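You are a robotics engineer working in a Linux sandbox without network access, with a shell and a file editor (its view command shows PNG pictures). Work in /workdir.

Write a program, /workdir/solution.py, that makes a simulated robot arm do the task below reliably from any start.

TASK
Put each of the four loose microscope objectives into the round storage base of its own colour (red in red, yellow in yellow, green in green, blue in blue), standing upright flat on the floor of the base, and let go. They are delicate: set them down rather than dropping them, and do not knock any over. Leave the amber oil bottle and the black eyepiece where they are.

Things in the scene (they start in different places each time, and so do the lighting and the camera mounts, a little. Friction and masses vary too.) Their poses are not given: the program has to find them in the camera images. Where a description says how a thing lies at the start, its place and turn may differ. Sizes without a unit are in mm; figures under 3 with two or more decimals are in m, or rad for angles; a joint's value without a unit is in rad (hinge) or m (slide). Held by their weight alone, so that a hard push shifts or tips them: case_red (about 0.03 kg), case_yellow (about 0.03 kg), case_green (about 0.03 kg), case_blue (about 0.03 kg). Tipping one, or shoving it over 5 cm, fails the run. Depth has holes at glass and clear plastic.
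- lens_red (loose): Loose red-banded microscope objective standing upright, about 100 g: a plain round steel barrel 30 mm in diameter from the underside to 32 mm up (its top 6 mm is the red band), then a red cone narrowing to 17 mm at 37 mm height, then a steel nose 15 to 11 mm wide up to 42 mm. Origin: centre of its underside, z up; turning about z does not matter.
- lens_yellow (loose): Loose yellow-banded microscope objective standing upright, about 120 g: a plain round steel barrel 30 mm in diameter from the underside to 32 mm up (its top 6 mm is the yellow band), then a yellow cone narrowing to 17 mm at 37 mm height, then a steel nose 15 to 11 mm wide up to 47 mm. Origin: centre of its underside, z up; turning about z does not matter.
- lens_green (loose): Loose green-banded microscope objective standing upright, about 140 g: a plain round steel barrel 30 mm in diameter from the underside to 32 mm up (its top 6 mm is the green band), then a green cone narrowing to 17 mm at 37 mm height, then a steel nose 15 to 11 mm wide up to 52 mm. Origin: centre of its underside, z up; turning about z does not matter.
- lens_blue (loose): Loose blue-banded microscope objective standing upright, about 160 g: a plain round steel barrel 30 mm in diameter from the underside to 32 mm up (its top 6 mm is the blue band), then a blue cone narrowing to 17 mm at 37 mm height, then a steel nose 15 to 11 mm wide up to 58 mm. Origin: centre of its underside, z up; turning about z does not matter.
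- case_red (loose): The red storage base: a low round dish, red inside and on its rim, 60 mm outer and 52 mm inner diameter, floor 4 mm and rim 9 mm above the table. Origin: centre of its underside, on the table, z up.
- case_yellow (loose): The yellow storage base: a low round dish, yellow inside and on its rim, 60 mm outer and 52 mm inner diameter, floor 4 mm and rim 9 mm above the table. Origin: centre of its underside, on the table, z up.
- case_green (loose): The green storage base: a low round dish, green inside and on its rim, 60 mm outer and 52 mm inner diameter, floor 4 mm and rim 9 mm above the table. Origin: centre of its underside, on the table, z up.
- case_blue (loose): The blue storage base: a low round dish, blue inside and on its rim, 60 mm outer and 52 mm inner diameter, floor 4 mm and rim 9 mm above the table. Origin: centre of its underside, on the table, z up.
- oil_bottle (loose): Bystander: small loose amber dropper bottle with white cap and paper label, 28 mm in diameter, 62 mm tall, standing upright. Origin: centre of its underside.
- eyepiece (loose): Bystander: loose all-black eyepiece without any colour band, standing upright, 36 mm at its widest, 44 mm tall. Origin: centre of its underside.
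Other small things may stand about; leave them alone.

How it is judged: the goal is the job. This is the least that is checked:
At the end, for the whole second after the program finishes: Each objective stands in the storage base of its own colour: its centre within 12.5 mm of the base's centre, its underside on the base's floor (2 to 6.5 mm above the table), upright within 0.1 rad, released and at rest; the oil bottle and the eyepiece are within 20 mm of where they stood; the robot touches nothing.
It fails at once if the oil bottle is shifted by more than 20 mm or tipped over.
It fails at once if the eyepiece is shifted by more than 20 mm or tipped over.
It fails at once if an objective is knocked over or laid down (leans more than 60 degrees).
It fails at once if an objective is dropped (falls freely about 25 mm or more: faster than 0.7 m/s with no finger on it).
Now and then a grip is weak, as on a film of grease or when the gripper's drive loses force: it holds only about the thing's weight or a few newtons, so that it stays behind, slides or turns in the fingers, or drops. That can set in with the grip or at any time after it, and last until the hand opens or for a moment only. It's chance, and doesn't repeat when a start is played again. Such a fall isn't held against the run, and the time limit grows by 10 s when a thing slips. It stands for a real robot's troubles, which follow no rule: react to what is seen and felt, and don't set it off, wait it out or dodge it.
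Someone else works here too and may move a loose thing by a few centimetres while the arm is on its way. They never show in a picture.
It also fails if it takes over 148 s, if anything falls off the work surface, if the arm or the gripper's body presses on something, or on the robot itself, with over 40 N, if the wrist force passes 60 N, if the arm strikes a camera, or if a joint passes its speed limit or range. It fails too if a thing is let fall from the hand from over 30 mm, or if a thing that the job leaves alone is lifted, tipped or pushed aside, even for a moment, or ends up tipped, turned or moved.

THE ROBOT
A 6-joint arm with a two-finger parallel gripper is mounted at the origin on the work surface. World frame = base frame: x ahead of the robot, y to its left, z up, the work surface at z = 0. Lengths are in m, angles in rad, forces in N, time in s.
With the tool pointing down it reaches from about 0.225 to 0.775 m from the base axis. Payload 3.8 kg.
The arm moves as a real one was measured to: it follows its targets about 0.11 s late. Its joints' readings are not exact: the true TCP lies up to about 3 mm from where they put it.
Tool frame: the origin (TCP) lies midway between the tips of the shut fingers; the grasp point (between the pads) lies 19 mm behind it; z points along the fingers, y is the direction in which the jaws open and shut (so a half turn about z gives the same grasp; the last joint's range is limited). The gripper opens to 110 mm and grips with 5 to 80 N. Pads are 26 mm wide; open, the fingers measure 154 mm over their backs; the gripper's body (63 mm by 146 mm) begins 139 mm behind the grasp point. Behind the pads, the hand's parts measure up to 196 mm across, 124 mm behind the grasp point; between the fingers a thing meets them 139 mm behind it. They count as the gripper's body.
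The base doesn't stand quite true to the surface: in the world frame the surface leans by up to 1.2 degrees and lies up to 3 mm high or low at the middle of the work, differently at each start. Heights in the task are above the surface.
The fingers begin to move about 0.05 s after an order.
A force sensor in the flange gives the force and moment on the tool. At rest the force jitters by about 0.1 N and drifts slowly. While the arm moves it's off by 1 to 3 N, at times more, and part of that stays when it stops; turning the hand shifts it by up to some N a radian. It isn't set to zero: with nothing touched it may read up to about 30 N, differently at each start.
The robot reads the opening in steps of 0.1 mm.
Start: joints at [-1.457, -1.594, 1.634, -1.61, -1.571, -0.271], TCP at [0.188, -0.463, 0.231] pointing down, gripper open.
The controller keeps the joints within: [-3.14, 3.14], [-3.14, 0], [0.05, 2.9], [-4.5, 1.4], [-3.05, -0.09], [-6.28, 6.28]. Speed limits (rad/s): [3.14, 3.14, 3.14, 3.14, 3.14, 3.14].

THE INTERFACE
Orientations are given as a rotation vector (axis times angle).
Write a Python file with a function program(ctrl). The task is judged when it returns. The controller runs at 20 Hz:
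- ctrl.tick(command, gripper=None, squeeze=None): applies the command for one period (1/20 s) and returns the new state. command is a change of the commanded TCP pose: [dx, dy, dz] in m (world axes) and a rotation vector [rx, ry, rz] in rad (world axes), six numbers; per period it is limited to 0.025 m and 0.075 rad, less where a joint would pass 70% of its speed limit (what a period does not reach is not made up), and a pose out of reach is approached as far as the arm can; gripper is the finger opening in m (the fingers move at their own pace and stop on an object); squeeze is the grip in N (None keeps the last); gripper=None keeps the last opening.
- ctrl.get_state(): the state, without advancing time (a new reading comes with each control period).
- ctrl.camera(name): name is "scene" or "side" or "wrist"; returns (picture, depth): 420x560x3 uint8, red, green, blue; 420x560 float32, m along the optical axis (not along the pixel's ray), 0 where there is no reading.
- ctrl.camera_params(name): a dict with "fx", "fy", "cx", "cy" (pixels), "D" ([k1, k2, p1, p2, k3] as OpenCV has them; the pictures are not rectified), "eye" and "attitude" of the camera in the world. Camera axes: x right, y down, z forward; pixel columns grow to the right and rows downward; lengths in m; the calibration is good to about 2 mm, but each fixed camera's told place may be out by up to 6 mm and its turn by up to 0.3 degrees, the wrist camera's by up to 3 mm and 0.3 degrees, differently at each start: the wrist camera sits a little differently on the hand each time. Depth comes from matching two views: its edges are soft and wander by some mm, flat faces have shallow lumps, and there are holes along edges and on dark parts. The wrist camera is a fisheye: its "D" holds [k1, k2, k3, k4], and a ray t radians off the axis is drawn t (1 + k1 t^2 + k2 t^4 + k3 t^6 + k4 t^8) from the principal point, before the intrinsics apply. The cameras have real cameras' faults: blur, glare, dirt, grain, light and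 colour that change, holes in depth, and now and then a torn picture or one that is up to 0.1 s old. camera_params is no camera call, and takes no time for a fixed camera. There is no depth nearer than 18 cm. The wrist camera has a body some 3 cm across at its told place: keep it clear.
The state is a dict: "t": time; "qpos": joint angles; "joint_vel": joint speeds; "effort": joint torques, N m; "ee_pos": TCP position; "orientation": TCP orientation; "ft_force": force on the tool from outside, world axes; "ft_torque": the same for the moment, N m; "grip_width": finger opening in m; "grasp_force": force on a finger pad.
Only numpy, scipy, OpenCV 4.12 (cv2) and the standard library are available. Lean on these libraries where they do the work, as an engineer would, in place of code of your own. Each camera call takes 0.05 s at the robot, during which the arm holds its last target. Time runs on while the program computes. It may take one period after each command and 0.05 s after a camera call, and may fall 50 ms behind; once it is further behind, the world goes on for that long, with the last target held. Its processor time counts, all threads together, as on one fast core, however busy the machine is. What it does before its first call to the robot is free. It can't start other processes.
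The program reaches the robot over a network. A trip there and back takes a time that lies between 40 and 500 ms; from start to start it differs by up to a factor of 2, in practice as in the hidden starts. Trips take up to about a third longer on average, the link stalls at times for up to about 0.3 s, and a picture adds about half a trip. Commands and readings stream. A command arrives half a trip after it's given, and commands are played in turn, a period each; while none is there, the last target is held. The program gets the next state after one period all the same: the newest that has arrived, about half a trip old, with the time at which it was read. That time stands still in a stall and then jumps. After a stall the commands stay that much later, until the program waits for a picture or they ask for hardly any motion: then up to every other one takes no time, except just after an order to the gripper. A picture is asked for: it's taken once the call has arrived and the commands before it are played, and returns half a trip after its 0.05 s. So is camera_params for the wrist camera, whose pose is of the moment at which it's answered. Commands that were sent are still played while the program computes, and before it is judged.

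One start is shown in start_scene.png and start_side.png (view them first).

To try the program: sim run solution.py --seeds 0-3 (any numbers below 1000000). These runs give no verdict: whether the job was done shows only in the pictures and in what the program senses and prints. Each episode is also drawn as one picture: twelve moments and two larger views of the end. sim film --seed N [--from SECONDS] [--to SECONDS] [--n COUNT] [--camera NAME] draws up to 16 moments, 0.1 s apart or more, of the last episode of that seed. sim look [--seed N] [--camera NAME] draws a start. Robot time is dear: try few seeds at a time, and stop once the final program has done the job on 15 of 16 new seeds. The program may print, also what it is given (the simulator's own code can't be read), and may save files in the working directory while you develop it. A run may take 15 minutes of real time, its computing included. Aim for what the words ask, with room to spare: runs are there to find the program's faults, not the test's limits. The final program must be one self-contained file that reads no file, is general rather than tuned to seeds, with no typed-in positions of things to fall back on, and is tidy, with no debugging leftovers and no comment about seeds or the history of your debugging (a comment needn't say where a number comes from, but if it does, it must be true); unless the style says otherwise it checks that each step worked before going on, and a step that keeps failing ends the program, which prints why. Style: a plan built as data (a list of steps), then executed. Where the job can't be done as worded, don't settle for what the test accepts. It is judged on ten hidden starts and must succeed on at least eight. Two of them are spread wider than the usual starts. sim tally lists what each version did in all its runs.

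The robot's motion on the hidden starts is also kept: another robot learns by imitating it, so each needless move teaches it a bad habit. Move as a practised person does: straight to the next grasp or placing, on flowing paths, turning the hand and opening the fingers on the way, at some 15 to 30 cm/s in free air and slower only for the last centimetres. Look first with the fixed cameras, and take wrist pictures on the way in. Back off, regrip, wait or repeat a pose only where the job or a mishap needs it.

View /workdir/start_scene.png

View /workdir/start_side.png

```bash
cd /workdir; ls -la; sim --help; sim run --help; sim look --help; sim film --help; nproc; python3 -V
```

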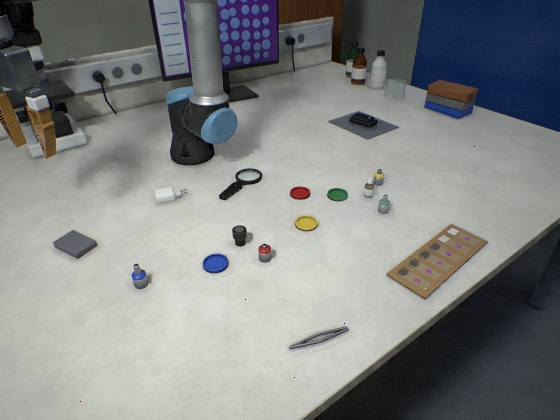

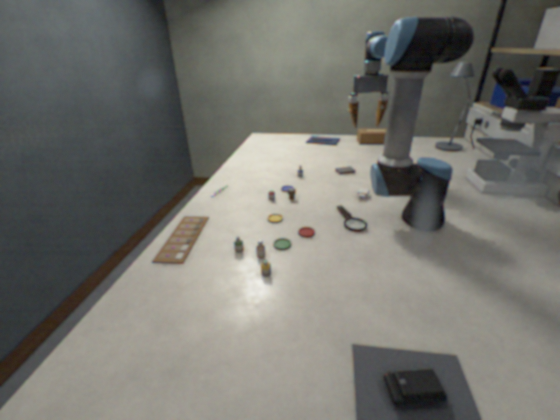

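```text
total 600
drwxr-xr-x  3 agent agent   4096 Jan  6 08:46 .
drwxr-xr-x 23 root  root    4096 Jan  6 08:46 ..
drwxr-xr-x  2 agent agent   4096 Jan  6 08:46 pics
-rw-r--r--  1 agent agent 336649 Jan  1  1970 start_scene.png
-rw-r--r--  1 agent agent 259815 Jan  1  1970 start_side.png
usage: sim [-h] {run,look,film,tally} ...

positional arguments:
  {run,look,film,tally}

options:
  -h, --help            show this help message and exit
usage: sim run [-h] [--seeds SEEDS] [--film] program

positional arguments:
  program

options:
  -h, --help     show this help message and exit
  --seeds SEEDS
  --film
usage: sim look [-h] [--seed SEED] [--camera CAMERA]

options:
  -h, --help       show this help message and exit
  --seed SEED
  --camera CAMERA
usage: sim film [-h] [--seed SEED] [--from START] [--to STOP] [--n N]
                [--camera CAMERA]

options:
  -h, --help       show this help message and exit
  --seed SEED
  --from START
  --to STOP
  --n N
  --camera CAMERA
4
Python 3.13.15
```

```bash
cd /workdir; mkdir -p data; cat > rec.py <<'E'
import numpy as np, pickle, time, os, glob
def program(ctrl):
    out={}
    s=ctrl.get_state(); print(s)
    for n in ("scene","side","wrist"):
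        out[n]=[]
        for k in range(2):
            im,d=ctrl.camera(n); out[n].append((im,d))
            print(n,ctrl.get_state()['t'])
        out[n+'_p']=ctrl.camera_params(n); print(out[n+'_p'],ctrl.get_state()['t'])
    out['s']=ctrl.get_state()
    k=len(glob.glob('/workdir/data/rec*.pkl'))
    pickle.dump(out,open('/workdir/data/rec%d_%d.pkl'%(k,os.getpid()),'wb'))
E
sim run rec.py --seeds 0-1; ls data pics; sim look --seed 1 --camera wrist; sim look --seed 2; sim tally
```

```text
seed 0: ran (3.58 s)
  peaks (forces smoothed over 0.04 s; joint_speed as a share of its limit): {'wrist_N': 0.03, 'joint_speed': 0.0}
  printed:
    {'t': 0.0, 'qpos': array([-1.457304, -1.594308,  1.633812, -1.610292, -1.5708  , -0.27132 ]), 'joint_vel': array([ 0.00027341, -0.00029862, -0.00020126, -0.00080921, -0.00051458,
            0.00035557]), 'effort': array([-1.89090527e-01, -2.31075917e+01, -2.45967622e+01, -2.83837265e+00,
           -5.48791248e-03,  1.92350674e-03]), 'ee_pos': array([ 0.18768863, -0.46342564,  0.23110016]), 'orientation': array([-1.75565783e+00, -2.60522906e+00, -6.20346011e-06]), 'ft_force': array([  9.20109812,  17.8009764 , -29.82406392]), 'ft_torque': array([ 0.63670351, -0.60292307, -0.16187023]), 'grasp_force': 0.0, 'grip_width': 0.11055000000000001}
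    scene 0.25
    scene 0.5833
    {'fx': 405.74333333333334, 'fy': 405.88916666666665, 'cx': 281.18, 'cy': 209.58166666666665, 'D': array([ 8.700e-03, -5.664e-02, -3.500e-04,  8.000e-05,  3.764e-02]), 'eye': array([ 1.21057482, -0.52362639,  0.65086509]), 'attitude': array([-1.9839627 , -1.00209882,  0.51058295])} 0.5833
    side 0.9333
    side 1.2833
    {'fx': 293.0, 'fy': 293.0, 'cx': 283.25, 'cy': 209.5, 'D': array([-0.0212,  0.    ,  0.    ,  0.    ,  0.    ]), 'eye': array([0.35915975, 0.99887747, 0.58188177]), 'attitude': array([-0.22817548,  2.63179911, -1.56873829])} 1.2833
    wrist 1.625
    wrist 2.0
    {'fx': 216.56599999999997, 'fy': 216.65349999999998, 'cx': 279.0905, 'cy': 212.50300000000001, 'D': array([-0.02034, -0.0004 , -0.00025, -0.00034]), 'eye': array([ 0.19792168, -0.53307874,  0.45210851]), 'attitude': array([ 0.58896755, -3.02641762, -0.32182567])} 2.1917
seed 1: ran (3.41 s)
  peaks (forces smoothed over 0.04 s; joint_speed as a share of its limit): {'wrist_N': 0.03, 'joint_speed': 0.0}
  printed:
    {'t': 0.0, 'qpos': array([-1.457304, -1.594296,  1.6338  , -1.610304, -1.5708  , -0.271296]), 'joint_vel': array([-5.40529689e-04, -9.22506437e-05, -4.62422610e-04,  3.78121453e-05,
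            7.46161912e-04,  6.05005473e-04]), 'effort': array([ 3.93336310e-01, -2.35558868e+01, -2.45559895e+01, -2.81045177e+00,
            4.51813452e-02,  4.54767677e-03]), 'ee_pos': array([ 0.18768967, -0.46343478,  0.23110148]), 'orientation': array([-1.75569345e+00, -2.60521445e+00,  8.13442281e-06]), 'ft_force': array([  2.68303673, -16.88715172,  -7.68829774]), 'ft_torque': array([-0.19827634, -0.01708146, -0.00958355]), 'grasp_force': 0.0, 'grip_width': 0.11055000000000001}
    scene 0.2333
    scene 0.5333
    {'fx': 405.74333333333334, 'fy': 405.88916666666665, 'cx': 281.18, 'cy': 209.58166666666665, 'D': array([ 8.700e-03, -5.664e-02, -3.500e-04,  8.000e-05,  3.764e-02]), 'eye': array([ 1.22323362, -0.53709275,  0.60464012]), 'attitude': array([-1.96292946, -0.95625128,  0.52981593])} 0.5333
    side 0.8583
    side 1.1667
    {'fx': 293.0, 'fy': 293.0, 'cx': 283.25, 'cy': 209.5, 'D': array([-0.0212,  0.    ,  0.    ,  0.    ,  0.    ]), 'eye': array([0.36818685, 1.02026162, 0.5836624 ]), 'attitude': array([-0.18096154,  2.63120054, -1.56777635])} 1.1667
    wrist 1.4667
    wrist 1.825
    {'fx': 216.56599999999997, 'fy': 216.65349999999998, 'cx': 279.0905, 'cy': 212.50300000000001, 'D': array([-0.02034, -0.0004 , -0.00025, -0.00034]), 'eye': array([ 0.19792249, -0.53307849,  0.45210962]), 'attitude': array([ 0.58896773, -3.02641762, -0.32182527])} 2.0167
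2 run
data:
rec0_880.pkl
rec1_881.pkl

pics:
picture: /workdir/pics/look_1.png
picture: /workdir/pics/look_2.png
version 1, rec.py: 2 runs, on seeds 0-1; peak wrist force 0 N, highest fall 0 mm, largest shift of a thing to be left alone 0 mm
The program as it stands hasn't run.
```

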